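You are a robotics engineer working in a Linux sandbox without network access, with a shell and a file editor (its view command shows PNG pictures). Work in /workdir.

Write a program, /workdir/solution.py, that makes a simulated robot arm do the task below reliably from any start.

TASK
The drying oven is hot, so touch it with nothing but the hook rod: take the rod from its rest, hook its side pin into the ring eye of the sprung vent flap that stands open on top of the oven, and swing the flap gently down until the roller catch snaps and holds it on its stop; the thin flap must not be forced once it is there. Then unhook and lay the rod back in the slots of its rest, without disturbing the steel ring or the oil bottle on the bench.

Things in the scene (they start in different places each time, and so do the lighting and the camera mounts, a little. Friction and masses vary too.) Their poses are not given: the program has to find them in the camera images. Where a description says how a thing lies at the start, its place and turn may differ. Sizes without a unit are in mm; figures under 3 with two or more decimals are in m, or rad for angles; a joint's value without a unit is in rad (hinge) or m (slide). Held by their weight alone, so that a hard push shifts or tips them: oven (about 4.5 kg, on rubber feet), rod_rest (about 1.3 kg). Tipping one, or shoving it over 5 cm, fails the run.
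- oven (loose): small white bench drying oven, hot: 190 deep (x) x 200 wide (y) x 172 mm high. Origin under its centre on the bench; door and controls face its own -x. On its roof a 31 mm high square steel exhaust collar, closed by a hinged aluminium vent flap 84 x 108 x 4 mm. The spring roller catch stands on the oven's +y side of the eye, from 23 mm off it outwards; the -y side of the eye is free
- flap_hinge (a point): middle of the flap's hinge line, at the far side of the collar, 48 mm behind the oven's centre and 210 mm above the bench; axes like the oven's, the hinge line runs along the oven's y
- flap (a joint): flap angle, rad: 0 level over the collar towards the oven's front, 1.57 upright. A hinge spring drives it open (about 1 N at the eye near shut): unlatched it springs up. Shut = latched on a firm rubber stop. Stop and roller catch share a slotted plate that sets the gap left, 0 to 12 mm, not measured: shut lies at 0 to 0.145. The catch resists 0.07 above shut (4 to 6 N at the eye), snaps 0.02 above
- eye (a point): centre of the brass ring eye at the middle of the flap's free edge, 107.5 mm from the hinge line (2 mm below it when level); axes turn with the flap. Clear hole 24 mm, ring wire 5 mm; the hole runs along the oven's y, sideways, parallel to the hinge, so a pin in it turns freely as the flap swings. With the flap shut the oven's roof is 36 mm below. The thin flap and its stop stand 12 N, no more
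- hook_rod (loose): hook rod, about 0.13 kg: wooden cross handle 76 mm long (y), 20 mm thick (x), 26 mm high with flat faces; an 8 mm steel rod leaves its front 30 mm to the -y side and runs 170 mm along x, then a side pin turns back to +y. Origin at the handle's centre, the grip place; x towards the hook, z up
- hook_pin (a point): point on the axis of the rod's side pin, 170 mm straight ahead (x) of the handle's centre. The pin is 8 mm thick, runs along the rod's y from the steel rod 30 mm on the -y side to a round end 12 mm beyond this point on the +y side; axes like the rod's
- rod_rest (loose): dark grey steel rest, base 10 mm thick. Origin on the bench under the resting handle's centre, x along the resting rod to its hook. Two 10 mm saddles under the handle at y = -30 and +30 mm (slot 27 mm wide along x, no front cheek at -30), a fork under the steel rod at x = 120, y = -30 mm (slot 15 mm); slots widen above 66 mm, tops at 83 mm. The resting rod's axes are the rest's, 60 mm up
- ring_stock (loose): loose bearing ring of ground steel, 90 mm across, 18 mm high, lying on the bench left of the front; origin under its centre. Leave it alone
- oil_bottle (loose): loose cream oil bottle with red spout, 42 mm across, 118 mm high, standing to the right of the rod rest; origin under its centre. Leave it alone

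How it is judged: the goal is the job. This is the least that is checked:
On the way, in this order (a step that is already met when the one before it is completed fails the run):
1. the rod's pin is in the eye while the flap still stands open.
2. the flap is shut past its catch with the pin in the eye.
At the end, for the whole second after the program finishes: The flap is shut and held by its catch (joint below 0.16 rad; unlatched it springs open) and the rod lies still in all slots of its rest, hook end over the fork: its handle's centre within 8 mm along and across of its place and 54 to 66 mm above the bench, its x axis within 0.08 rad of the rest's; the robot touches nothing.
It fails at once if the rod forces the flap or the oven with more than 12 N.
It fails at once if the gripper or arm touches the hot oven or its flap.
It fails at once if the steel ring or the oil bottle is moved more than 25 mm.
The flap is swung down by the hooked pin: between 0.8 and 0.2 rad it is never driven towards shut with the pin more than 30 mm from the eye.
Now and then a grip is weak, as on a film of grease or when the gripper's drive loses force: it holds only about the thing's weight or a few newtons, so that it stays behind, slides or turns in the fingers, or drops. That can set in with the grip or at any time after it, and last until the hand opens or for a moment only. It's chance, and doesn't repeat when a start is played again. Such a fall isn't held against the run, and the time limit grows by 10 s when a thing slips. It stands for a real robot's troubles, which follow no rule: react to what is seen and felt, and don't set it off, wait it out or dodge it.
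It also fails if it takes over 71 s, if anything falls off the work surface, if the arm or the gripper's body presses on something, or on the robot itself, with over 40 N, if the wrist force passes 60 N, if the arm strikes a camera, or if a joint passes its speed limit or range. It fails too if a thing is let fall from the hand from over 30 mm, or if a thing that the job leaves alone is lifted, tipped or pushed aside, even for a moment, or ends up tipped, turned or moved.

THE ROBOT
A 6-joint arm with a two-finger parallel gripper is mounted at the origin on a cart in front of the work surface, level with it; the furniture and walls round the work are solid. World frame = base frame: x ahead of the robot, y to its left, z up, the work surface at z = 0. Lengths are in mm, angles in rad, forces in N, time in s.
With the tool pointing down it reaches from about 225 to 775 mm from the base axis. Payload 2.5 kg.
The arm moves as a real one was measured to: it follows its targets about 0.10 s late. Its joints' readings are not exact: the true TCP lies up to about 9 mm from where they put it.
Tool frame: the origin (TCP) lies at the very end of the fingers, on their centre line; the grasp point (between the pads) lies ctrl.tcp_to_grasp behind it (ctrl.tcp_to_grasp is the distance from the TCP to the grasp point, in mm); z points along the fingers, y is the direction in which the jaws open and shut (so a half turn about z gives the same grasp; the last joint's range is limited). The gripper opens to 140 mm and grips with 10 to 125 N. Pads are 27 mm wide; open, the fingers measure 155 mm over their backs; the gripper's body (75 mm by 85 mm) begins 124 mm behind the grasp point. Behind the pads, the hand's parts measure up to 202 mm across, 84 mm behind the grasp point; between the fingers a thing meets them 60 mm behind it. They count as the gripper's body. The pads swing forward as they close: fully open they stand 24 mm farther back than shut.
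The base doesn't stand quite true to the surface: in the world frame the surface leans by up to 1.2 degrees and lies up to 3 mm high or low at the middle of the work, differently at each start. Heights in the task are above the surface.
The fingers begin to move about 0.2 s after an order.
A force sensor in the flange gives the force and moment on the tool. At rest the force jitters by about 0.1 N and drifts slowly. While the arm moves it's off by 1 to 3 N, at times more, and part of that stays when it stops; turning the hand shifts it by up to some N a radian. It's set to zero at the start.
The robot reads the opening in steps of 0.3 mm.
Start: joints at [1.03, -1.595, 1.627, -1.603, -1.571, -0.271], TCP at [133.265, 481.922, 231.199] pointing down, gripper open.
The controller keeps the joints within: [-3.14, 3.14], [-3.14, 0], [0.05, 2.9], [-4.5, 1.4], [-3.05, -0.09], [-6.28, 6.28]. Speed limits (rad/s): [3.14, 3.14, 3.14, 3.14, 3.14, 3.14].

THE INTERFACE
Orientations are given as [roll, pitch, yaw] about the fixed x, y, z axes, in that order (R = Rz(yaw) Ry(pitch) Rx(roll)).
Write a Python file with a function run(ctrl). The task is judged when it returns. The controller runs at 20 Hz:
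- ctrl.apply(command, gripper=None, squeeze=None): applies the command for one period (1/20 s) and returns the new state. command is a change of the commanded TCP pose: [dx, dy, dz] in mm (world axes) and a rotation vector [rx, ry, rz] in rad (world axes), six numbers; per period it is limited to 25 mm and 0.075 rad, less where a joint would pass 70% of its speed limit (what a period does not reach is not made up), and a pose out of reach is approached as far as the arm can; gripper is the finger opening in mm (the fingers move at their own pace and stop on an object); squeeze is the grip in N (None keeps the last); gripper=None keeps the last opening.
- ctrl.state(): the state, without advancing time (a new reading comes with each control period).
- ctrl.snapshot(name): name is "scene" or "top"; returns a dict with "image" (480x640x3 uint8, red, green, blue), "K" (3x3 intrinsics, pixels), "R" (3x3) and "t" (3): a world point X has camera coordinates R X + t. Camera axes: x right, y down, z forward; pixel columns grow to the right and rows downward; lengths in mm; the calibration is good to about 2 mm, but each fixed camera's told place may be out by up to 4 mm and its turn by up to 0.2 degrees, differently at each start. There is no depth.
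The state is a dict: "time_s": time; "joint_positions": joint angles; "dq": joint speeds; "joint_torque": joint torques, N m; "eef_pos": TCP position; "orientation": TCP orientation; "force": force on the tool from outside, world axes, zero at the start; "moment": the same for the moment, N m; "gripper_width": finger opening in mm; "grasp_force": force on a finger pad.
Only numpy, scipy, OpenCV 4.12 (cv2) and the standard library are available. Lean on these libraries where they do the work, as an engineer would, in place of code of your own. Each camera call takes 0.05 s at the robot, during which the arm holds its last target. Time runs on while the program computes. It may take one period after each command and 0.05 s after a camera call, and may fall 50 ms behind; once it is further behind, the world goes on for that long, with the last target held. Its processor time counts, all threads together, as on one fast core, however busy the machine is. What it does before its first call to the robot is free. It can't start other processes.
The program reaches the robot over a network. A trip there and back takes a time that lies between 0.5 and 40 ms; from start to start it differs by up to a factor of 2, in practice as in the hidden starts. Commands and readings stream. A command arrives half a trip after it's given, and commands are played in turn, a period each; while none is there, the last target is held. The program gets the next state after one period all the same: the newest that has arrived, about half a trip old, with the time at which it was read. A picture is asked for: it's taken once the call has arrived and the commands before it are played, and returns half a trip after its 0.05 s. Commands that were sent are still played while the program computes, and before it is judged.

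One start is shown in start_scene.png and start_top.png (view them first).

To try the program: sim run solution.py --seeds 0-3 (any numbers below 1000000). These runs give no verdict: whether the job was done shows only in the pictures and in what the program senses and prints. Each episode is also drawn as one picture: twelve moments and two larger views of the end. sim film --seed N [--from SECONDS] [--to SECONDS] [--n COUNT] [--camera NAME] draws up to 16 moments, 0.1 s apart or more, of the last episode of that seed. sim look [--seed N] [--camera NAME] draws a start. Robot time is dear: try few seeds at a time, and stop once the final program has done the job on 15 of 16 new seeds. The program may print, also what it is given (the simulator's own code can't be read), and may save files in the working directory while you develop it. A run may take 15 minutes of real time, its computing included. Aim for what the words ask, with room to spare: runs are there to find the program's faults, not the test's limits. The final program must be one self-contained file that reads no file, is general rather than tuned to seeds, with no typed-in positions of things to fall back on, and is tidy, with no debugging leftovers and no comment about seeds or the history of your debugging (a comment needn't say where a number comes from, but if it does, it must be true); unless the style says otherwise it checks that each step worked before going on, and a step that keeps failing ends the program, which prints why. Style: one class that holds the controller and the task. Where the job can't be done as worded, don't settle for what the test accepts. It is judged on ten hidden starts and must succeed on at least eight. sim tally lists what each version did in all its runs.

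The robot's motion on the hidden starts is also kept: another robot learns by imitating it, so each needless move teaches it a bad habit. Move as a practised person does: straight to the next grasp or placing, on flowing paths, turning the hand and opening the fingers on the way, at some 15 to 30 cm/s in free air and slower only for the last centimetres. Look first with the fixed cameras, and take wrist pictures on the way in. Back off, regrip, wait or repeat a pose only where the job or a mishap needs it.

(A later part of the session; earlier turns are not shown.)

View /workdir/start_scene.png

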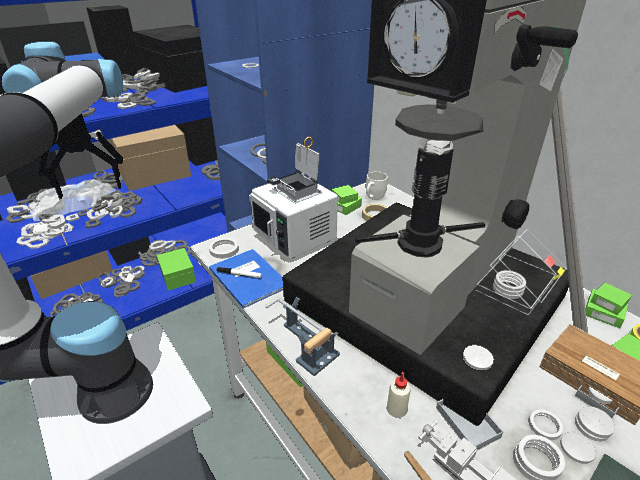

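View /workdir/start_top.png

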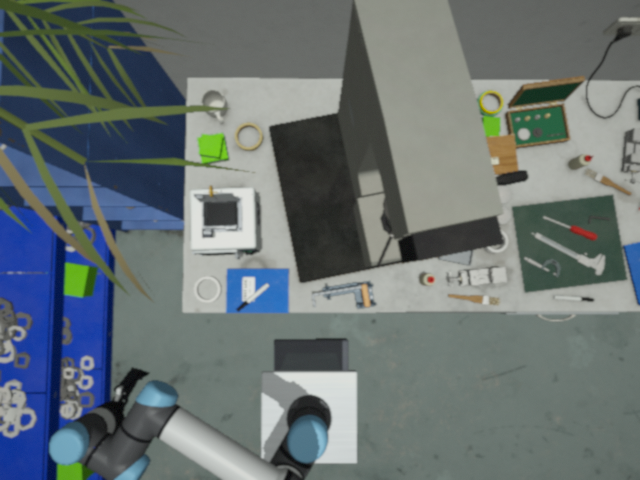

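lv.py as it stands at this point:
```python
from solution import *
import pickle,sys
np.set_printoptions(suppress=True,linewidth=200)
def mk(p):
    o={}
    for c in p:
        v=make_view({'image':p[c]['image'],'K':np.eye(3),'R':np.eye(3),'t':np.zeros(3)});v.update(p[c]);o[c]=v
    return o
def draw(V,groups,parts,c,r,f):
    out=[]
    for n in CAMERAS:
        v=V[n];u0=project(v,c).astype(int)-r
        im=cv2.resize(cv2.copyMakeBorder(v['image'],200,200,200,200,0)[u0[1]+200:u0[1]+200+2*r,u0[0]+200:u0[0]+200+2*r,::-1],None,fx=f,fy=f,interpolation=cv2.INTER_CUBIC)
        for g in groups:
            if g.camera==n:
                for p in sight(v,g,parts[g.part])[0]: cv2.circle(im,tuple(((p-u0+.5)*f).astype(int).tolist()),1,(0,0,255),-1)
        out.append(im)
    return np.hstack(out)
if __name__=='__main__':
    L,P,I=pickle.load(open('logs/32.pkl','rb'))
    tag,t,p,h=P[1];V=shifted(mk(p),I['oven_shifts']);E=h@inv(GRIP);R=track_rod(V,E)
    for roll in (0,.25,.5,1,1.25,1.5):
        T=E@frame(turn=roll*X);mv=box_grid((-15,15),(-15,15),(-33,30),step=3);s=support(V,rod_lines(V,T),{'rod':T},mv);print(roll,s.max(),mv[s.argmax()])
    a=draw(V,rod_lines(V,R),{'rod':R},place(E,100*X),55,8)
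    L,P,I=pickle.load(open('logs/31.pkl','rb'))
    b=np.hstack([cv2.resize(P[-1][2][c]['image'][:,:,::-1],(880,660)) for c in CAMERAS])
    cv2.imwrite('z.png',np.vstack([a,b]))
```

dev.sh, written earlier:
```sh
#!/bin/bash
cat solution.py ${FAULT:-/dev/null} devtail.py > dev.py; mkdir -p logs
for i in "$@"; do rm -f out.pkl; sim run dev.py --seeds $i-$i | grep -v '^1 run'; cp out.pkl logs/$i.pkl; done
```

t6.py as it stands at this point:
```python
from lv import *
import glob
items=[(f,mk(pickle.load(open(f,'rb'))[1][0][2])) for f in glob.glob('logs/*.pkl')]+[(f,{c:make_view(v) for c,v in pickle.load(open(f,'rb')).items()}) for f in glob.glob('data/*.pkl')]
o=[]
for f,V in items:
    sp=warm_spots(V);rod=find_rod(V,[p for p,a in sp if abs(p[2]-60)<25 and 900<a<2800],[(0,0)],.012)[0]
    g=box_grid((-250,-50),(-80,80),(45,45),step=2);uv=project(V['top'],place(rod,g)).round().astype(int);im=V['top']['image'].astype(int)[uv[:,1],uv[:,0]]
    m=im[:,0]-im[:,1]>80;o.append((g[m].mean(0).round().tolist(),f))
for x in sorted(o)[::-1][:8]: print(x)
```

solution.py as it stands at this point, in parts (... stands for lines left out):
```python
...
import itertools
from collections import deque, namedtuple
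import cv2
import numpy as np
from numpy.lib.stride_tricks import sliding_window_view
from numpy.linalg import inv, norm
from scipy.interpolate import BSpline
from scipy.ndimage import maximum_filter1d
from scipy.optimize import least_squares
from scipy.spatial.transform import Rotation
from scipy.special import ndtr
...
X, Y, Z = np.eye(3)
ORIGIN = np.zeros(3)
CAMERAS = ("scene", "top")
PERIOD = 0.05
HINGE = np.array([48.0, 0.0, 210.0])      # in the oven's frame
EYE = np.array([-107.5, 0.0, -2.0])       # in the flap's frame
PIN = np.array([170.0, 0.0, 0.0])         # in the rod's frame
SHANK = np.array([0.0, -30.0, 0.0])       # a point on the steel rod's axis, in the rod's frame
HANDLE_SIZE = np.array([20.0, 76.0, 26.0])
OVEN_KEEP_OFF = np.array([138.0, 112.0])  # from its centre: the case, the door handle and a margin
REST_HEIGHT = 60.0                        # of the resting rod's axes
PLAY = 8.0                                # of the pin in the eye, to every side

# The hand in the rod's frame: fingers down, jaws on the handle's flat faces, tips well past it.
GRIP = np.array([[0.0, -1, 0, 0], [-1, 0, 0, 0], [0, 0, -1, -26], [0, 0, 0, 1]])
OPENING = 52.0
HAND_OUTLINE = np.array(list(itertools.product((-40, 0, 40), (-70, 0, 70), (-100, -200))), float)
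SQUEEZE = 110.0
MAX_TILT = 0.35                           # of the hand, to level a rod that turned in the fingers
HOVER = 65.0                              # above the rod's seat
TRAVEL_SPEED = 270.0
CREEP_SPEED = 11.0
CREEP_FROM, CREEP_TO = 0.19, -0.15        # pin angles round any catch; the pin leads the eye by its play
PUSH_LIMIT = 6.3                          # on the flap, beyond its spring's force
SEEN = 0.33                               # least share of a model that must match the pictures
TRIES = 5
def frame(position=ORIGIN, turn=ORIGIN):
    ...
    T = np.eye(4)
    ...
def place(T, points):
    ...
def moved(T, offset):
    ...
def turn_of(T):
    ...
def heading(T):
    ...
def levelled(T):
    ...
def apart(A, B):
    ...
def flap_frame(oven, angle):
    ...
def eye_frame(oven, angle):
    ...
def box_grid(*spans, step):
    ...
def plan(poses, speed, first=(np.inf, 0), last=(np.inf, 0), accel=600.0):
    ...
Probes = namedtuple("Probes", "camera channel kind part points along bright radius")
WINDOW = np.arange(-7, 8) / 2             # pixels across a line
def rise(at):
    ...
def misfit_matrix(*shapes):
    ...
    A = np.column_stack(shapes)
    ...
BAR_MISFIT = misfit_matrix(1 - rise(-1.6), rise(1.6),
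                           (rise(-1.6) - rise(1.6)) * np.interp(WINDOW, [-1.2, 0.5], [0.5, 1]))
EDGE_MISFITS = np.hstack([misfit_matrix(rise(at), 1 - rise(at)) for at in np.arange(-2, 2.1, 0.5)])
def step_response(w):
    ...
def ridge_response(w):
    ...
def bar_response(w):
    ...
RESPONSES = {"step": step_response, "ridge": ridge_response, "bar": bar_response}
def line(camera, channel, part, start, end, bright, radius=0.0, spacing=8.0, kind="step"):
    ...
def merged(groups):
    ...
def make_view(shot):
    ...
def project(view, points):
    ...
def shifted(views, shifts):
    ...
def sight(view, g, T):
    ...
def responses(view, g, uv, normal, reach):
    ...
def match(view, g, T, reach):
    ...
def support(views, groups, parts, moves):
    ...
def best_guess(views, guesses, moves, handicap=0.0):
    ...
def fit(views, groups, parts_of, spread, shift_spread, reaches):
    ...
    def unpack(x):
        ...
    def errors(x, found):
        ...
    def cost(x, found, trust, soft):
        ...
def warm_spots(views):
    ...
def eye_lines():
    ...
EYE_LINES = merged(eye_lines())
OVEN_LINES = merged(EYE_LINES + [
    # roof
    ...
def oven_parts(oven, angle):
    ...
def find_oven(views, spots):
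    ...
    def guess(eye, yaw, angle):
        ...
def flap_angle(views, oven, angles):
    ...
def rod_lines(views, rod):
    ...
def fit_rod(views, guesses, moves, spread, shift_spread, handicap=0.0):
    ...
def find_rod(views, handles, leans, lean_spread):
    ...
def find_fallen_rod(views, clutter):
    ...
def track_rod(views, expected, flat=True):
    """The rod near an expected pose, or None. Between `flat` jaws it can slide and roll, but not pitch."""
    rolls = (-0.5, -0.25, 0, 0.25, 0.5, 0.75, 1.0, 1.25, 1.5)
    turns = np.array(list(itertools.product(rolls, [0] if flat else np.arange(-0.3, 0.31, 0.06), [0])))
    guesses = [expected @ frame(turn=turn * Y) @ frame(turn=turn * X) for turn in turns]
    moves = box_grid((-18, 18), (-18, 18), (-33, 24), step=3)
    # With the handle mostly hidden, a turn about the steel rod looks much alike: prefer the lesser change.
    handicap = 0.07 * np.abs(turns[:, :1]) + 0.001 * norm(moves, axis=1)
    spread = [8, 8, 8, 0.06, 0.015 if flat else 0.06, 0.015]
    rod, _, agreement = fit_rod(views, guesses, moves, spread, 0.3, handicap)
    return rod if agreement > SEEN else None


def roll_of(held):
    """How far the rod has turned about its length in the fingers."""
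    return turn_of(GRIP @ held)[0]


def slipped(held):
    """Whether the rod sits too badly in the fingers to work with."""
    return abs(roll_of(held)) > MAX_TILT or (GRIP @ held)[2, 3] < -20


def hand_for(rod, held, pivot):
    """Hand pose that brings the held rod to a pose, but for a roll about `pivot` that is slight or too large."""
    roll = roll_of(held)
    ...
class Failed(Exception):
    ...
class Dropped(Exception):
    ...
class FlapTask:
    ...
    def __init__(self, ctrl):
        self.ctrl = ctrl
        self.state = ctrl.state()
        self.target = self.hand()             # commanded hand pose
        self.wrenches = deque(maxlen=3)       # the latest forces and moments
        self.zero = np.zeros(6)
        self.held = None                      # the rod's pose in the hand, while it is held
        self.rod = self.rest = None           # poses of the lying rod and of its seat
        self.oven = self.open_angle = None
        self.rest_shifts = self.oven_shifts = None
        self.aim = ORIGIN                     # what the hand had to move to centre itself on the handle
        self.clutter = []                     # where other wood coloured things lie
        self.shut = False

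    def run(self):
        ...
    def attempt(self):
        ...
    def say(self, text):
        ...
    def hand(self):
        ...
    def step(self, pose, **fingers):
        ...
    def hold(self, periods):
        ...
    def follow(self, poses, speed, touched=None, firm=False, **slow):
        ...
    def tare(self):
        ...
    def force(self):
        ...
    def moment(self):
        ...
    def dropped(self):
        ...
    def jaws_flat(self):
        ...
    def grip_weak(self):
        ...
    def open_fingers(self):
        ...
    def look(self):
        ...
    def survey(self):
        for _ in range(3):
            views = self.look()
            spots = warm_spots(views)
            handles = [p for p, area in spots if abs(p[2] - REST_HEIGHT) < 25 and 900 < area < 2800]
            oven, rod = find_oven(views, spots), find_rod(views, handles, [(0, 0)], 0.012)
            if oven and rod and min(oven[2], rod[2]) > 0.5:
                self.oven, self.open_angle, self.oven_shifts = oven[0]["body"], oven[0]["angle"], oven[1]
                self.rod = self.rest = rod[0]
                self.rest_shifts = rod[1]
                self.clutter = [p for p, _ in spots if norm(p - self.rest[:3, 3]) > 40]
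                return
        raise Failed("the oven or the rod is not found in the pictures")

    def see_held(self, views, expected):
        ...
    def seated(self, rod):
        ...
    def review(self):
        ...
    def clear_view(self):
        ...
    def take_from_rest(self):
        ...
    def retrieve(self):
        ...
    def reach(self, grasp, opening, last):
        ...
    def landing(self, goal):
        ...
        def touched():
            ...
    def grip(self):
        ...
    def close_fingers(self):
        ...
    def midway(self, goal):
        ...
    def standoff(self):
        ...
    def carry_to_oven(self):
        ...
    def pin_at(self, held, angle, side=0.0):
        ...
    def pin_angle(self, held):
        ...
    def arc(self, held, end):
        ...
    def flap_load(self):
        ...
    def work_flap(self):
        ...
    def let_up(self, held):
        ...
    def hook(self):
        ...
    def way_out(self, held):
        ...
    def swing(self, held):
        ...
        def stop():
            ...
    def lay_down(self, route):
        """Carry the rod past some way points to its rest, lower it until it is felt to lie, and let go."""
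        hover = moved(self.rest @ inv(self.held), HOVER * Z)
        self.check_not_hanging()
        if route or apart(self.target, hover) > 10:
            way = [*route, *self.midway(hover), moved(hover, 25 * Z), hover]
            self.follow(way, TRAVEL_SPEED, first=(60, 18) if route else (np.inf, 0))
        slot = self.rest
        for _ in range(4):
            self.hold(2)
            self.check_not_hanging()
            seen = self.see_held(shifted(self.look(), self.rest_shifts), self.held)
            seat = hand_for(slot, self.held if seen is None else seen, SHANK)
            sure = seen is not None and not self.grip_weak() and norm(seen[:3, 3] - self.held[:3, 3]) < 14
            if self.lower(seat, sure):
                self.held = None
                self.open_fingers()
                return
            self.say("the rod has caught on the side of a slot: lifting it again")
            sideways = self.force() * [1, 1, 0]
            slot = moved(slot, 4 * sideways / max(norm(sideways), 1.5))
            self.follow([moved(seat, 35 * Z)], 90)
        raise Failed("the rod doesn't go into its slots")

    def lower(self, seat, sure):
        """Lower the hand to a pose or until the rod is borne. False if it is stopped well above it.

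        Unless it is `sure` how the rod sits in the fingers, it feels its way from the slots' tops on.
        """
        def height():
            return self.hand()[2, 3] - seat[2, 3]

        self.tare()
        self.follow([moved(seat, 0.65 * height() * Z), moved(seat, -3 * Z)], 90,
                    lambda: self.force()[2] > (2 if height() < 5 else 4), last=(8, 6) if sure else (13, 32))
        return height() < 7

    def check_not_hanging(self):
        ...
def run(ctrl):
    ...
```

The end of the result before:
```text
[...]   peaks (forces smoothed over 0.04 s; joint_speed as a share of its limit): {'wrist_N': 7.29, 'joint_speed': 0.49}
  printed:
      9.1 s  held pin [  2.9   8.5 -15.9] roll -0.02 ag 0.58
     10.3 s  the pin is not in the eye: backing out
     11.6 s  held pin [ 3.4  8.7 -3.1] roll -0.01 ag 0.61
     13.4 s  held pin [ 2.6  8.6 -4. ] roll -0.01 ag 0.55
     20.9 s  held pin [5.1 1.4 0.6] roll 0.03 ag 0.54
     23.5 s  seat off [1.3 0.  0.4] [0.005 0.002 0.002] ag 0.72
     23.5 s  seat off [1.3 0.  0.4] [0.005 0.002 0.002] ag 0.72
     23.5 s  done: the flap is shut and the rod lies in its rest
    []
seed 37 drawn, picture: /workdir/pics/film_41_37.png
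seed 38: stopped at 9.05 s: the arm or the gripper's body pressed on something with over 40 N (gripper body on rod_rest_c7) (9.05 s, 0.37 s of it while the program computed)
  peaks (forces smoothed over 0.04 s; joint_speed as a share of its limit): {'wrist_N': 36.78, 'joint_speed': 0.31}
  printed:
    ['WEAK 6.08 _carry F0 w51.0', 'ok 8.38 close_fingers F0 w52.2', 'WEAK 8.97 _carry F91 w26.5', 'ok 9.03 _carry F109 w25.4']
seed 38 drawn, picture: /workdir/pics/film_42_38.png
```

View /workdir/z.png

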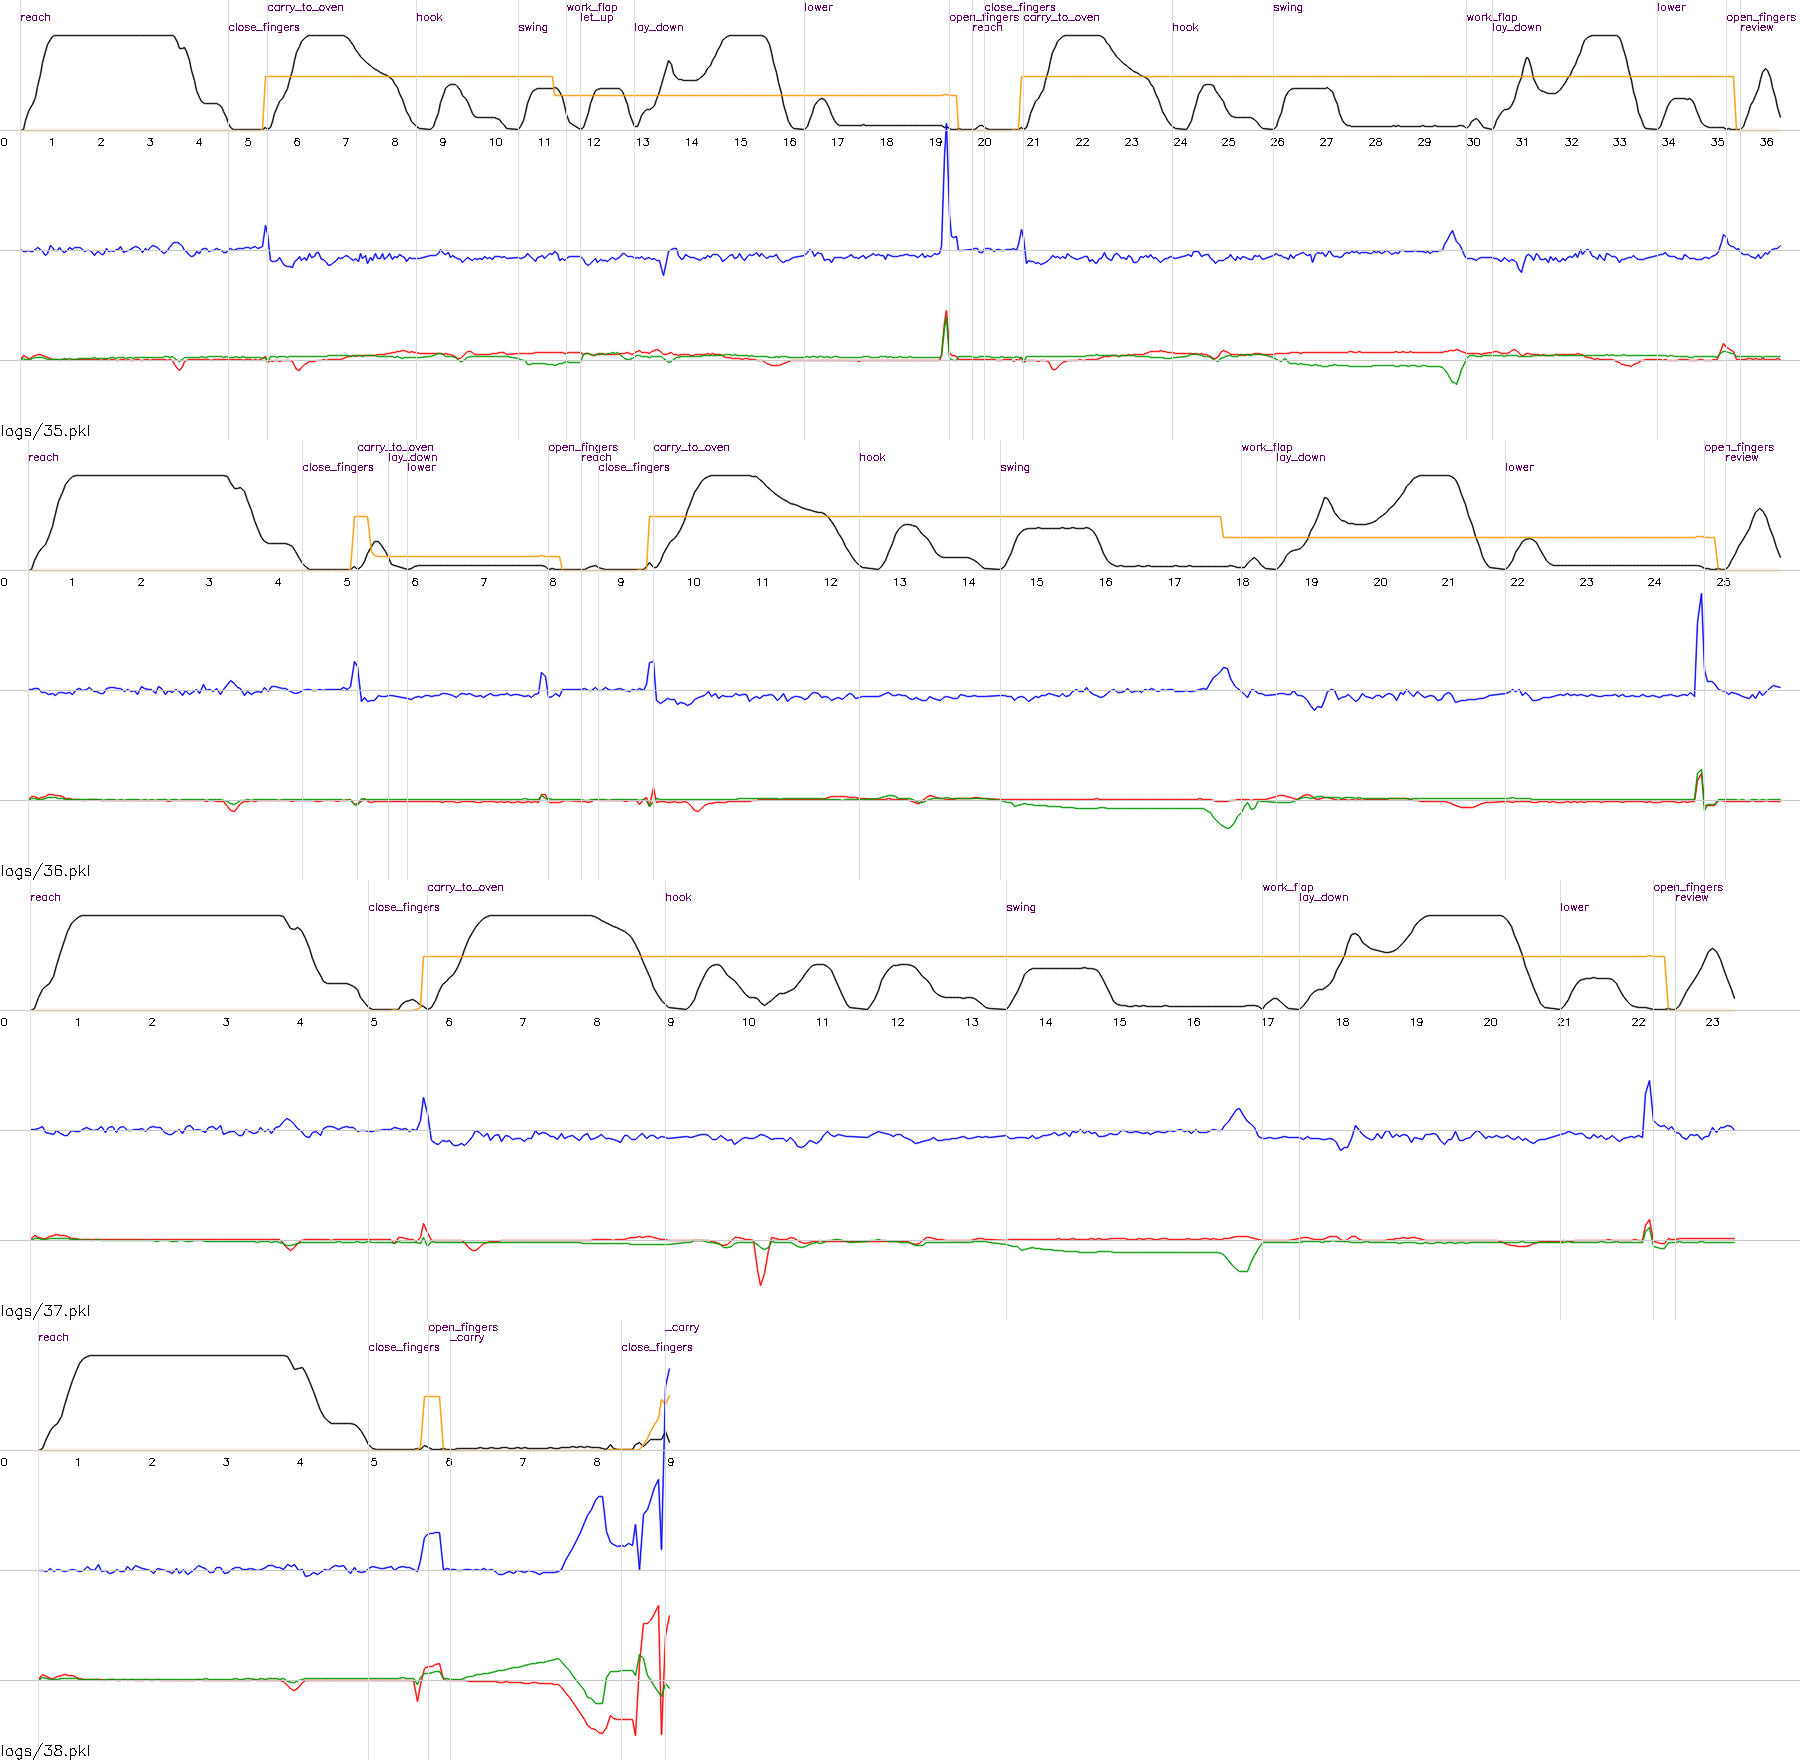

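```bash
cd /workdir; python3 - <<'E'
s=open('solution.py').read()
def rep(a,b):
    global s
    assert s.count(a)==1,a
    s=s.replace(a,b)
rep('MAX_TILT = 0.35  ','MAX_TILT = 0.15  ')
rep('return abs(roll_of(held)) > MAX_TILT or','return abs(roll_of(held)) > 2 * MAX_TILT or')
rep('''            seat = hand_for(slot, self.held if seen is None else seen, SHANK)
            sure = seen is not None and not self.grip_weak() and norm(seen[:3, 3] - self.held[:3, 3]) < 14
''','''            held = self.held if seen is None else seen
            # A rolled rod goes in with its steel rod over the fork, as far as the fingers clear the saddle.
            seat = hand_for(slot, held, SHANK)
            seat = moved(seat, max(0, -9 - (inv(slot) @ seat @ held)[1, 3]) * slot[:3, 1])
            sure = seen is not None and not (self.grip_weak() or slipped(held))
''')
rep('''def slipped(held):
    """Whether the rod sits too badly in the fingers to work with."""
    return abs(roll_of(held)) > 2 * MAX_TILT or (GRIP @ held)[2, 3] < -20''','''def slipped(held):
    """Whether the rod sits too badly in the fingers to work with."""
    return abs(roll_of(held)) > 2 * MAX_TILT or abs((GRIP @ held)[2, 3]) > 18''')
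rep('last=(8, 6) if sure else (13, 32))','last=(8, 6) if sure else (11, 24))')
open('solution.py','w').write(s)
E
cat > f_d.py <<'E'

_c=FlapTask.carry_to_oven
def _carry(s):
    if not hasattr(s,'ft'):
        s.ft=1;r=frame([405,-70,s.rest[2,3]-24],1.6*Z);g=r@GRIP
        s.follow([moved(s.target,50*Z),moved(s.target,120*Z),moved(g,130*Z),moved(g,40*Z),g],200,last=(30,20));s.hold(3)
        s.held=None;s.open_fingers();s.hold(10);s.follow([moved(g,60*Z)],150)
        r=moved(r,-23*Z);g=r@frame(turn=-ROLL*X)@GRIP
        s.follow([moved(g,70*Z)],150);s.hold(3);s.reach(g,46,last=(12,52));s.follow([moved(s.target,3*Z)],40);s.hold(3);s.close_fingers()
        s.held=inv(GRIP);up=moved(s.target,100*Z);s.follow([up,frame(up[:3,3]+30*Z,1.6*Z)@frame(turn=turn_of(GRIP))if 0 else frame(up[:3,3]+50*Z,1.6*Z)@GRIP],150)
        return False
    return _c(s)
FlapTask.carry_to_oven=_carry
ROLL=0.7
E
FAULT=f_d.py ./dev.sh 3
```

```text
seed 3: stopped at 13.45 s: the arm or the gripper's body pressed on something with over 40 N (13.45 s, 0.25 s of it while the program computed)
  peaks (forces smoothed over 0.04 s; joint_speed as a share of its limit): {'wrist_N': 5.76, 'joint_speed': 0.32}
  printed:
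    ['WEAK 9.51 _carry F0 w50.7', 'ok 12.56 reach F0 w51.9']
seed 3 drawn, picture: /workdir/pics/film_43_3.png
```

```bash
cd /workdir; cat > f_d.py <<'E'

_c=FlapTask.carry_to_oven
def _carry(s):
    if not hasattr(s,'ft'):
        s.ft=1;s.follow([moved(s.target,65*Z)],100);s.hold(3)
        for w in (19.5,19.7,19.8,19.9,20.0,20.1,20.2):
            s.step(s.target,gripper=w);s.hold(6)
            r=track_rod(shifted(s.look(),s.rest_shifts),s.hand()@s.held,False)
            D=inv(s.hand()@s.held)@r if r is not None else np.eye(4)
            print(w,round(s.state['gripper_width'],1),round(s.state['grasp_force'],1),D[:3,3].round(1),turn_of(D).round(2))
            if norm(turn_of(D))>.15 or D[2,3]<-8 or s.state['grasp_force']<.1: break
        s.step(s.target,gripper=0);s.hold(8)
        return False
    return _c(s)
FlapTask.carry_to_oven=_carry
E
FAULT=f_d.py ./dev.sh 39
```

```text
seed 39: ran (32.54 s, 4.2 s of it while the program computed)
  peaks (forces smoothed over 0.04 s; joint_speed as a share of its limit): {'wrist_N': 6.57, 'joint_speed': 0.48}
  printed:
    19.5 19.7 15.1 [-0.3  0.6  0.8] [-0. -0.  0.]
    19.7 19.7 9.5 [-0.2  0.6  0.8] [-0. -0.  0.]
    19.8 19.9 6.6 [-0.3  0.6  0.7] [ 0. -0.  0.]
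    19.9 19.9 3.0 [-0.3  0.7  0.6] [ 0. -0.  0.]
    20.0 19.9 0.9 [-0.4  0.7  0.7] [ 0.   -0.    0.01]
    20.1 20.2 0.0 [0. 0. 0.] [0. 0. 0.]
     13.4 s  the rod has slipped out of the fingers
     14.2 s  seat off [0.1 4.2 0.6] [ 0.013 -0.005 -0.01 ] ag 0.51
     14.2 s  seat off [0.1 4.2 0.6] [ 0.013 -0.005 -0.01 ] ag 0.51
     19.6 s  held pin [ 2.2  3.4 -5.1] roll 0.00 ag 0.63
     21.3 s  held pin [  1.9   4.1 -12.3] roll 0.02 ag 0.59
     28.6 s  held pin [ 0.2  2.1 -5.6] roll 0.03 ag 0.51
     31.1 s  seat off [1.  0.2 0.4] [ 0.    -0.002  0.003] ag 0.59
     31.1 s  seat off [1.  0.2 0.4] [ 0.    -0.002  0.003] ag 0.59
     31.1 s  done: the flap is shut and the rod lies in its rest
    ['WEAK 6.87 _carry F17 w19.7', 'ok 13.45 open_fingers F0 w0.0', 'WEAK 20.99 hook F19 w19.7', 'ok 21.09 hook F110 w16.5']
seed 39 drawn, picture: /workdir/pics/film_44_39.png
```

```bash
cd /workdir; sed -i 's/0.07 \* np.abs(turns/0.14 * np.abs(turns/' solution.py; cat > t8.py <<'E'
from lv import *
import glob
def boxd(p,lo,hi): return norm(np.maximum(np.maximum(np.array(lo)-p,p-np.array(hi)),0),axis=-1).min()
rodp=np.vstack([np.linspace([0,-30,0],[170,-30,0],30),np.linspace([170,-30,0],[170,8,0],8)])
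for f in sorted(glob.glob('logs/*.pkl')):
    L,P,I=pickle.load(open(f,'rb'));O=I['oven'];V=mk(P[0][2]);r=I['rest']
    sat=[]
    for c in CAMERAS:
        h=cv2.cvtColor(cv2.GaussianBlur(V[c]['image'],(0,0),.6),cv2.COLOR_RGB2HSV)
        uv=project(V[c],place(r,np.array([[-50,55,-60.],[0,0,13]]))).round().astype(int);sat+=[h[uv[0,1],uv[0,0],1],*h[uv[1,1],uv[1,0],:2]]
    d={}
    for tag,T,s in L:
        if tag not in('carry_to_oven','lay_down'): continue
        H=frame(s['eef_pos'],Rotation.from_euler('xyz',s['orientation']).as_rotvec());p=place(inv(O)@H@inv(GRIP),rodp)
        k=lambda n,v:d.__setitem__(n,min(d.get(n,999),round(v)))
        if tag=='carry_to_oven':
            k('body',boxd(p,(-130,-100,0),(95,100,215))-4);k('flap',boxd(place(inv(flap_frame(np.eye(4),I['open_angle'])),p),(-125,-54,-19),(0,54,15))-4)
        else: k('ret',boxd(p,(-130,-100,0),(95,100,172))-4)
        w=place(H@inv(GRIP),rodp);a=np.arctan2(565-453,547);R=frame([453,29,0],a*Z);q=place(inv(R),w)
        k('plate',boxd(q,(0,-560,0),(500,0,92))-4)
        k('wrist-dial',boxd(place(H,np.linspace([0,0,0],[0,0,-410],20)),(500,-420,250),(700,-180,900))-42)
    print(f,[int(x) for x in sat],d)
E
python3 t8.py
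```

```bash
cd /workdir; sed -n '/^# -* the task/,$p' solution.py; awk 'length>120{print FILENAME": "FNR}' solution.py
```

```text
logs/1.pkl [17, 22, 101, 28, 20, 119] {'body': 66, 'flap': 33, 'plate': 30, 'wrist-dial': 27, 'ret': 41}
logs/20.pkl [8, 19, 96, 16, 20, 111] {'body': 55, 'flap': 35, 'plate': 51, 'wrist-dial': 45, 'ret': 36}
logs/21.pkl [5, 19, 95, 11, 19, 105] {'body': 61, 'flap': 35, 'plate': 50, 'wrist-dial': 36, 'ret': 45}
logs/22.pkl [11, 22, 83, 20, 21, 96] {'body': 66, 'flap': 34, 'plate': 42, 'wrist-dial': 22, 'ret': 47}
logs/23.pkl [21, 24, 86, 33, 21, 124] {'body': 98, 'flap': 32, 'plate': 57, 'wrist-dial': 32, 'ret': 46}
logs/24.pkl [2, 25, 78, 13, 27, 82] {'body': 78, 'flap': 35, 'plate': 71, 'wrist-dial': 40, 'ret': 42}
logs/25.pkl [9, 23, 71, 17, 19, 101] {'body': 61, 'flap': 32, 'plate': 38, 'wrist-dial': 29, 'ret': 39}
logs/26.pkl [2, 24, 73, 9, 21, 100] {'body': 74, 'flap': 35, 'plate': 56, 'wrist-dial': 44, 'ret': 45}
logs/27.pkl [7, 22, 83, 15, 20, 115] {'body': 92, 'flap': 35, 'plate': 62, 'wrist-dial': 29, 'ret': 50}
logs/3.pkl [4, 23, 73, 12, 20, 102] {}
logs/30.pkl [4, 21, 98, 11, 21, 112] {'body': 73, 'flap': 54, 'plate': 58, 'wrist-dial': 35, 'ret': 167}
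logs/31.pkl [12, 22, 91, 17, 22, 112] {'body': 72, 'flap': 161, 'plate': 56, 'wrist-dial': 33, 'ret': 117}
logs/32.pkl [3, 23, 83, 8, 23, 91] {'body': 65, 'flap': 34, 'plate': 45, 'wrist-dial': 35, 'ret': 45}
logs/33.pkl [5, 21, 86, 6, 20, 98] {'body': 85, 'flap': 34, 'plate': 57, 'wrist-dial': 30, 'ret': 36}
logs/34.pkl [13, 22, 82, 23, 22, 98] {'ret': 49, 'plate': 60, 'wrist-dial': 37, 'body': 64, 'flap': 35}
logs/35.pkl [12, 21, 97, 17, 20, 102] {'body': 58, 'flap': 35, 'plate': 47, 'wrist-dial': 32, 'ret': 36}
logs/36.pkl [13, 24, 81, 23, 22, 103] {'body': 50, 'flap': 35, 'plate': 31, 'wrist-dial': 43, 'ret': 46}
logs/37.pkl [4, 25, 68, 16, 23, 100] {'body': 82, 'flap': 35, 'plate': 40, 'wrist-dial': 22, 'ret': 40}
logs/38.pkl [7, 24, 73, 12, 22, 98] {}
logs/39.pkl [7, 19, 96, 13, 20, 107] {'body': 74, 'flap': 35, 'plate': 67, 'wrist-dial': 39, 'ret': 54}
```

```text
# ---------------------------------------------------------------- the task

class Failed(Exception):
    """The job can't go on."""


class Dropped(Exception):
    """The rod has left the fingers."""


class FlapTask:
    """Holds the controller and does the job, checking each step before the next."""

    def __init__(self, ctrl):
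        self.ctrl = ctrl
        self.state = ctrl.state()
        self.target = self.hand()             # commanded hand pose
        self.wrenches = deque(maxlen=3)       # the latest forces and moments
        self.zero = np.zeros(6)
        self.held = None                      # the rod's pose in the hand, while it is held
        self.rod = self.rest = None           # poses of the lying rod and of its seat
        self.oven = self.open_angle = None
        self.rest_shifts = self.oven_shifts = None
        self.aim = ORIGIN                     # what the hand had to move to centre itself on the handle
        self.clutter = []                     # where other wood coloured things lie
        self.shut = False

    def run(self):
        try:
            self.survey()
            for _ in range(TRIES):
                try:
                    self.attempt()
                except Dropped:
                    self.say("the rod has slipped out of the fingers")
                    self.held = None
                    self.open_fingers()
                    self.hold(6)
                self.review()
                if self.shut and self.seated(self.rod):
                    self.say("done: the flap is shut and the rod lies in its rest")
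                    return
            raise Failed(f"the job is not done after {TRIES} tries")
        except Failed as reason:
            self.say(f"stopping: {reason}")

    def attempt(self):
        """Take the rod, shut the flap if it is open and the grip allows, and lay the rod in its rest."""
        if self.seated(self.rod):
            self.take_from_rest()
            route = self.work_flap() if self.carry_to_oven() else []
        else:
            route = self.retrieve()
        self.lay_down(route)

    def say(self, text):
        print(f"{self.state['time_s']:5.1f} s  {text}")

    # ------------------------------------------------------------ moving and feeling

    def hand(self):
        return frame(self.state["eef_pos"], Rotation.from_euler("xyz", self.state["orientation"]).as_rotvec())

    def step(self, pose, **fingers):
        command = np.r_[pose[:3, 3] - self.target[:3, 3], turn_of(pose @ inv(self.target))]
        self.state = self.ctrl.apply(command, **fingers)
        self.target = pose
        self.wrenches.append(np.r_[self.state["force"], self.state["moment"]])

    def hold(self, periods):
        for _ in range(periods):
            self.step(self.target)

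    def follow(self, poses, speed, touched=None, firm=False, **slow):
        """Move past the poses to the last one. True if it is reached.

        Stops dead when `touched` says so, and brakes if a `firm` grip is needed and goes weak.
        """
        for pose in plan([self.target, *poses], speed, **slow):
            stride = pose[:3, 3] - self.target[:3, 3]
            self.step(pose)
            if touched and touched():
                self.step(self.hand())
                return False
            if self.dropped() or (firm and self.grip_weak()):
                for share in (0.8, 0.6, 0.4, 0.2):
                    self.step(moved(self.target, share * stride))
                if self.dropped():
                    raise Dropped
                return False
        return True

    def tare(self):
        """Zero the wrist's reading, which shifts as the hand turns."""
        self.zero = np.mean(self.wrenches, axis=0)

    def force(self):
        return np.mean(list(self.wrenches)[-2:], axis=0)[:3] - self.zero[:3]

    def moment(self):
        return self.wrenches[-1][3:] - self.zero[3:]

    def dropped(self):
        return self.held is not None and self.state["gripper_width"] < 4

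    def jaws_flat(self):
        """Whether the opening is that of pads lying on the handle's faces; they yield a little."""
        return -4 < self.state["gripper_width"] - HANDLE_SIZE[0] < 2

    def grip_weak(self):
        return self.state["grasp_force"] < 0.75 * SQUEEZE or not self.jaws_flat()

    def open_fingers(self):
        self.step(self.target, gripper=OPENING)
        for _ in range(20):
            if self.state["gripper_width"] > OPENING - 15:
                return
            self.hold(1)
        raise Failed("the fingers don't open")

    # ------------------------------------------------------------ seeing

    def look(self):
        views = {name: make_view(self.ctrl.snapshot(name)) for name in CAMERAS}
        self.state = self.ctrl.state()
        return views

    def survey(self):
        for _ in range(3):
            views = self.look()
            spots = warm_spots(views)
            handles = [p for p, area in spots if abs(p[2] - REST_HEIGHT) < 25 and 900 < area < 2800]
            oven, rod = find_oven(views, spots), find_rod(views, handles, [(0, 0)], 0.012)
            if oven and rod and min(oven[2], rod[2]) > 0.5:
                self.oven, self.open_angle, self.oven_shifts = oven[0]["body"], oven[0]["angle"], oven[1]
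                self.rod = self.rest = rod[0]
                self.rest_shifts = rod[1]
                self.clutter = [p for p, _ in spots if norm(p - self.rest[:3, 3]) > 40]
                return
        raise Failed("the oven or the rod is not found in the pictures")

    def see_held(self, views, expected):
        """The rod's pose in the hand as the views show it, or None."""
        if self.dropped():
            raise Dropped
        rod = track_rod(views, self.hand() @ expected, self.jaws_flat())
        return None if rod is None else inv(self.hand()) @ rod

    def seated(self, rod):
        off = inv(self.rest) @ rod
        return norm(off[:2, 3]) < 10 and abs(off[2, 3]) < 5 and norm(turn_of(off)[1:]) < 0.06 \
            and abs(turn_of(off)[0]) < 0.15

    def review(self):
        """With the hand empty, see where the rod lies and whether the flap has stayed shut."""
        if self.shut and self.target[2, 3] < self.rest[2, 3] + 40:
            self.follow([moved(self.target, 80 * Z)], 200, first=(90, 15))
        views = self.look()
        if self.shut:
            angles = np.r_[np.arange(0, 0.2, 0.04), self.open_angle]
            self.shut = flap_angle(shifted(views, self.oven_shifts), self.oven, angles) < 0.2
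        self.rod = track_rod(shifted(views, self.rest_shifts), self.rest)
        if self.rod is not None and self.seated(self.rod):
            return
        self.rod = find_fallen_rod(views, self.clutter)
        if self.rod is None:
            self.clear_view()
            self.rod = find_fallen_rod(self.look(), self.clutter)
        if self.rod is None:
            raise Failed("the rod is nowhere to be seen")

    def clear_view(self):
        """Draw the hand up and towards the base, from between the cameras and the bench."""
        x, y, z = self.target[:3, 3]
        back = min(130, np.hypot(x, y) - 300) * np.array([x, y, 0]) / np.hypot(x, y)
        raised = moved(self.target, max(0, 220 - z) * Z)
        self.follow([raised, moved(raised, -back)], TRAVEL_SPEED)
        self.hold(2)

    # ------------------------------------------------------------ taking the rod

    def take_from_rest(self):
        """Grip the handle between the saddles, trying a little to either side if a finger is blocked."""
        for side in (0, 7, -7):
            grasp = moved(levelled(self.rod) @ frame(side * Y) @ GRIP, self.aim)
            self.reach(grasp, OPENING, last=(75, 40))
            if self.target[2, 3] < grasp[2, 3] + 8 and self.grip():
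                self.aim = self.aim + (self.target[:3, 3] - grasp[:3, 3]) * [1, 1, 0]
                return
            self.say("a finger is blocked: trying beside that place")
            self.follow([moved(grasp, 50 * Z)], 100)
        raise Failed("no firm grip on the handle")

    def retrieve(self):
        """Grip the rod where it fell. Returns the way points that lift it clear."""
        if self.rod[2, 2] < 0.7:
            raise Failed("the rod lies upside down or too steeply to be gripped from above")
        roll = Rotation.from_matrix(self.rod[:3, :3]).as_euler("xyz")[0]
        grasp = moved(self.rod @ frame(turn=-roll * X) @ GRIP, self.aim)
        in_oven = place(inv(self.oven) @ grasp, HAND_OUTLINE)[:, :2]
        if np.any(np.all(np.abs(in_oven) < OVEN_KEEP_OFF, axis=1)) or not 260 < norm(grasp[:2, 3]) < 740:
            raise Failed("the rod lies out of reach or too near the hot oven")
        before = self.target
        if not self.reach(grasp, OPENING - 12, last=(12, 52)):      # slowly: things may lie under the fingers
            self.follow([moved(self.target, 3 * Z)], 40)            # the pads swing forward as they close
        if not self.grip():
            raise Failed("no firm grip on the fallen rod")
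        over_oven = self.oven[2, 3] + HINGE[2] + 50 if apart(self.rod, self.oven) < 400 else 0
        rise_by = max(110, over_oven - self.rod[2, 3])
        lifted = moved(self.target, rise_by * Z)
        return [moved(self.target, 0.7 * rise_by * Z), moved(before, lifted[:3, 3] - before[:3, 3])]

    def reach(self, grasp, opening, last):
        """Bring the open fingers down round the handle. False if they touch something on the way."""
        off = inv(grasp) @ self.target
        in_line = norm(off[:2, 3]) < 14 and norm(turn_of(off)) < 0.1
        way = [grasp] if in_line else [moved(grasp, height * Z) for height in (150, 70, 25, 0)]
        self.step(self.target, gripper=opening)
        return self.follow(way, TRAVEL_SPEED, self.landing(grasp), last=last)

    def landing(self, goal):
        """Test for a touch from below, armed for the last part of the way down to a goal."""
        def touched():
            if self.target[2, 3] > goal[2, 3] + 60:
                self.tare()
            return self.force()[2] > 4

        self.tare()
        return touched

    def grip(self):
        """Close on the handle, again if the grip is weak. False, with the fingers open, if it fails."""
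        for _ in range(3):
            if self.close_fingers():
                self.held = inv(self.target) @ self.rod
                return True
            on_handle = self.jaws_flat()
            self.open_fingers()
            if not on_handle:
                break
            self.say("the grip is weak: gripping again")
        return False

    def close_fingers(self):
        """Close on the handle, centring the hand on it once a pad touches. True if the grip is firm."""
        self.tare()
        across, jaws = self.target[:3, 0], self.target[:3, 1]
        off_centre = None
        for i in range(28):
            push, slack = -self.moment() @ across, self.state["gripper_width"] - HANDLE_SIZE[0]
            if off_centre is None and abs(push) > 0.1:
                off_centre = np.copysign(slack / 2, push) if slack > 1 else 0.0
            give = np.clip(off_centre or 0.0, -1.5, 1.5)
            if give:
                off_centre -= give
            self.step(moved(self.target, give * jaws), gripper=40 - 2 * i if i < 11 else 0, squeeze=SQUEEZE)
            if self.state["grasp_force"] > 0.85 * SQUEEZE:
                return -10 < self.state["gripper_width"] - HANDLE_SIZE[0] < 2
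        return False

    # ------------------------------------------------------------ between rest and oven

    def midway(self, goal):
        """Way point between rest and oven, if the hand has yet to pass it on its way to a goal.

        It is no farther ahead than the rest, and high, with the hook still turned from the furniture.
        """
        eye = eye_frame(self.oven, self.open_angle)[:3, 3]
        position = [self.rest[0, 3], 0.55 * eye[1] + 0.45 * self.rest[1, 3], eye[2] - (50 if self.shut else 0)]
        middle = frame(position, (0.65 * heading(self.rest) + 0.35 * heading(self.oven)) * Z) @ GRIP
        ahead = (middle[1, 3] - self.target[1, 3]) * np.sign(goal[1, 3] - self.target[1, 3])
        return [middle] if 80 < ahead < abs(goal[1, 3] - self.target[1, 3]) else []

    def standoff(self):
        """The rod's pose for measuring: clear of the flap, with its pin in plain view."""
        return levelled(eye_frame(self.oven, self.open_angle)) @ frame([-45, -40, 45] - PIN)

    def carry_to_oven(self):
        """True if the rod arrives in a firm grip."""
        goal, start = self.standoff() @ GRIP, self.target
        while True:
            lift = [moved(start, h * Z) for h in (35, 95) if self.target[2, 3] < start[2, 3] + h - 10]
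            slow = (90, 20) if len(lift) == 2 else (np.inf, 0)
            if self.follow([*lift, *self.midway(goal), goal], TRAVEL_SPEED, firm=True, first=slow):
                return True
            if self.grip_weak():
                self.say("the grip has gone weak: back to the rest to grip again")
                return False

    # ------------------------------------------------------------ the flap

    def pin_at(self, held, angle, side=0.0):
        """Hand pose with the pin where the eye is at a flap angle, and `side` farther along the hinge."""
        return hand_for(eye_frame(self.oven, angle) @ frame(side * Y - PIN), held, PIN)

    def pin_angle(self, held):
        """The flap angle at which the eye would be centred on the pin."""
        x, _, z = place(inv(self.oven) @ self.target @ held, PIN) - HINGE
        return np.arctan2(z, -x) - np.arctan2(EYE[2], -EYE[0])

    def arc(self, held, end):
        start = self.pin_angle(held)
        return [self.pin_at(held, a, 2) for a in np.linspace(start, end, 3 + int(abs(end - start) / 0.1))[1:]]

    def flap_load(self):
        """The moment at the wrist from pressing the flap down; a far steadier signal than the force."""
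        return -self.moment() @ self.oven[:3, 1]

    def work_flap(self):
        """Hook the flap and shut it, or else let it up again. Returns the way points that unhook it."""
        held = self.hook()
        if held is None:
            return []
        for _ in range(3):
            self.swing(held)
            pressed = self.pin_angle(held) < CREEP_FROM
            if pressed:
                self.follow(self.arc(held, self.pin_angle(held) + (PLAY - 1) / norm(EYE)), 40)
            self.hold(2)
            # A latched flap stays down when the pin eases off; an unlatched one presses after it.
            eased = pressed and self.flap_load() < 0.13
            views = shifted(self.look(), self.oven_shifts)
            self.shut = eased and flap_angle(views, self.oven, np.arange(-0.04, 1.9, 0.04)) < 0.22
            if self.shut:
                break
            before, held = held, self.see_held(views, held)
            held = before if held is None else held
            gave_way = pressed and norm(place(held, PIN) - place(before, PIN)) > 6
            if gave_way or self.grip_weak() or slipped(held):
                break
        if not self.shut:
            self.let_up(held)
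        route = self.way_out(held)
        return [*route, moved(route[-1], 45 * Z - 15 * self.oven[:3, 1])]

    def let_up(self, held):
        """Guide the flap open again, unless it turns out that the catch holds it."""
        self.say("the flap has not latched: letting it up to grip the rod again")
        slow = (20, 18) if self.pin_angle(held) < CREEP_FROM else (np.inf, 0)
        if not self.follow(self.arc(held, self.open_angle), 120, lambda: self.flap_load() < -0.4, first=slow):
            self.shut = self.pin_angle(held) < CREEP_FROM + 0.1
            self.follow(self.arc(held, self.pin_angle(held) - PLAY / norm(EYE)), 40)

    def hook(self):
        """Put the pin into the open flap's eye. Returns the rod's pose in the hand, or None if it isn't in."""
        held = inv(GRIP)
        for _ in range(3):
            self.hold(2)
            held = self.see_held(shifted(self.look(), self.oven_shifts), held)
            if held is None or slipped(held) or self.grip_weak():
                self.say("the rod has slipped in the fingers: back to the rest to grip again")
                return None
            self.tare()
            entry = [self.pin_at(held, self.open_angle, side) for side in (-44, -24, 2)]
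            if self.follow(entry, 130, lambda: norm(self.moment()) > 0.45, last=(35, 22)):
                self.hold(2)
                views = shifted(self.look(), self.oven_shifts)
                seen = self.see_held(views, held)
                if seen is not None and not self.grip_weak():
                    off = place(inv(eye_frame(self.oven, self.open_angle)) @ self.hand() @ seen, PIN)
                    if norm(off[[0, 2]]) < PLAY and abs(off[1]) < 10:
                        self.tare()
                        return seen
            self.say("the pin is not in the eye: backing out")
            self.follow([*self.way_out(held), hand_for(self.standoff(), held, PIN)], 130, first=(50, 15))
            if self.grip_weak():
                return None
        raise Failed("the pin doesn't go into the eye")

    def way_out(self, held):
        """Way points that draw the pin out of the eye sideways."""
        depth = place(inv(self.oven) @ self.target @ held, PIN)[1]
        return [moved(self.target, (min(side, depth) - depth) * self.oven[:3, 1]) for side in (-24, -45)]

    def swing(self, held):
        """Pull the flap down, creeping the last part, until the catch snaps or the load is at its limit."""
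        spring, peak = [], 0.0

        def stop():
            nonlocal peak
            load = self.flap_load()
            if self.pin_angle(held) > CREEP_FROM - 0.015 or not spring:
                spring[:] = [self.force(), load]
                return norm(self.moment()) > 1.3
            peak = max(peak, load)
            snapped = peak > spring[1] + 0.3 and load < 0.5 * peak
            return snapped or norm(self.force() - spring[0]) > PUSH_LIMIT or load > 2.0

        self.follow(self.arc(held, CREEP_TO), 120, stop, firm=True,
                    last=(CREEP_SPEED, (CREEP_FROM - CREEP_TO) * norm(EYE)))

    # ------------------------------------------------------------ laying the rod back

    def lay_down(self, route):
        """Carry the rod past some way points to its rest, lower it until it is felt to lie, and let go."""
        hover = moved(self.rest @ inv(self.held), HOVER * Z)
        self.check_not_hanging()
        if route or apart(self.target, hover) > 10:
            way = [*route, *self.midway(hover), moved(hover, 25 * Z), hover]
            self.follow(way, TRAVEL_SPEED, first=(60, 18) if route else (np.inf, 0))
        slot = self.rest
        for _ in range(4):
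            self.hold(2)
            self.check_not_hanging()
            seen = self.see_held(shifted(self.look(), self.rest_shifts), self.held)
            held = self.held if seen is None else seen
            # A rolled rod goes in with its steel rod over the fork, as far as the fingers clear the saddle.
            seat = hand_for(slot, held, SHANK)
            seat = moved(seat, max(0, -9 - (inv(slot) @ seat @ held)[1, 3]) * slot[:3, 1])
            sure = seen is not None and not (self.grip_weak() or slipped(held))
            if self.lower(seat, sure):
                self.held = None
                self.open_fingers()
                return
            self.say("the rod has caught on the side of a slot: lifting it again")
            sideways = self.force() * [1, 1, 0]
            slot = moved(slot, 4 * sideways / max(norm(sideways), 1.5))
            self.follow([moved(seat, 35 * Z)], 90)
        raise Failed("the rod doesn't go into its slots")

    def lower(self, seat, sure):
        """Lower the hand to a pose or until the rod is borne. False if it is stopped well above it.

        Unless it is `sure` how the rod sits in the fingers, it feels its way from the slots' tops on.
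        """
        def height():
            return self.hand()[2, 3] - seat[2, 3]

        self.tare()
        self.follow([moved(seat, 0.65 * height() * Z), moved(seat, -3 * Z)], 90,
                    lambda: self.force()[2] > (2 if height() < 5 else 4), last=(8, 6) if sure else (11, 24))
        return height() < 7

    def check_not_hanging(self):
        """Jaws prised apart mean that the rod has swung down in them, and would hit things if carried on."""
        for _ in range(20):
            if self.dropped():
                raise Dropped
            if self.state["gripper_width"] < 22.5:
                return
            self.hold(1)
        raise Failed("the rod has swung down in the fingers")


def run(ctrl):
    FlapTask(ctrl).run()
```

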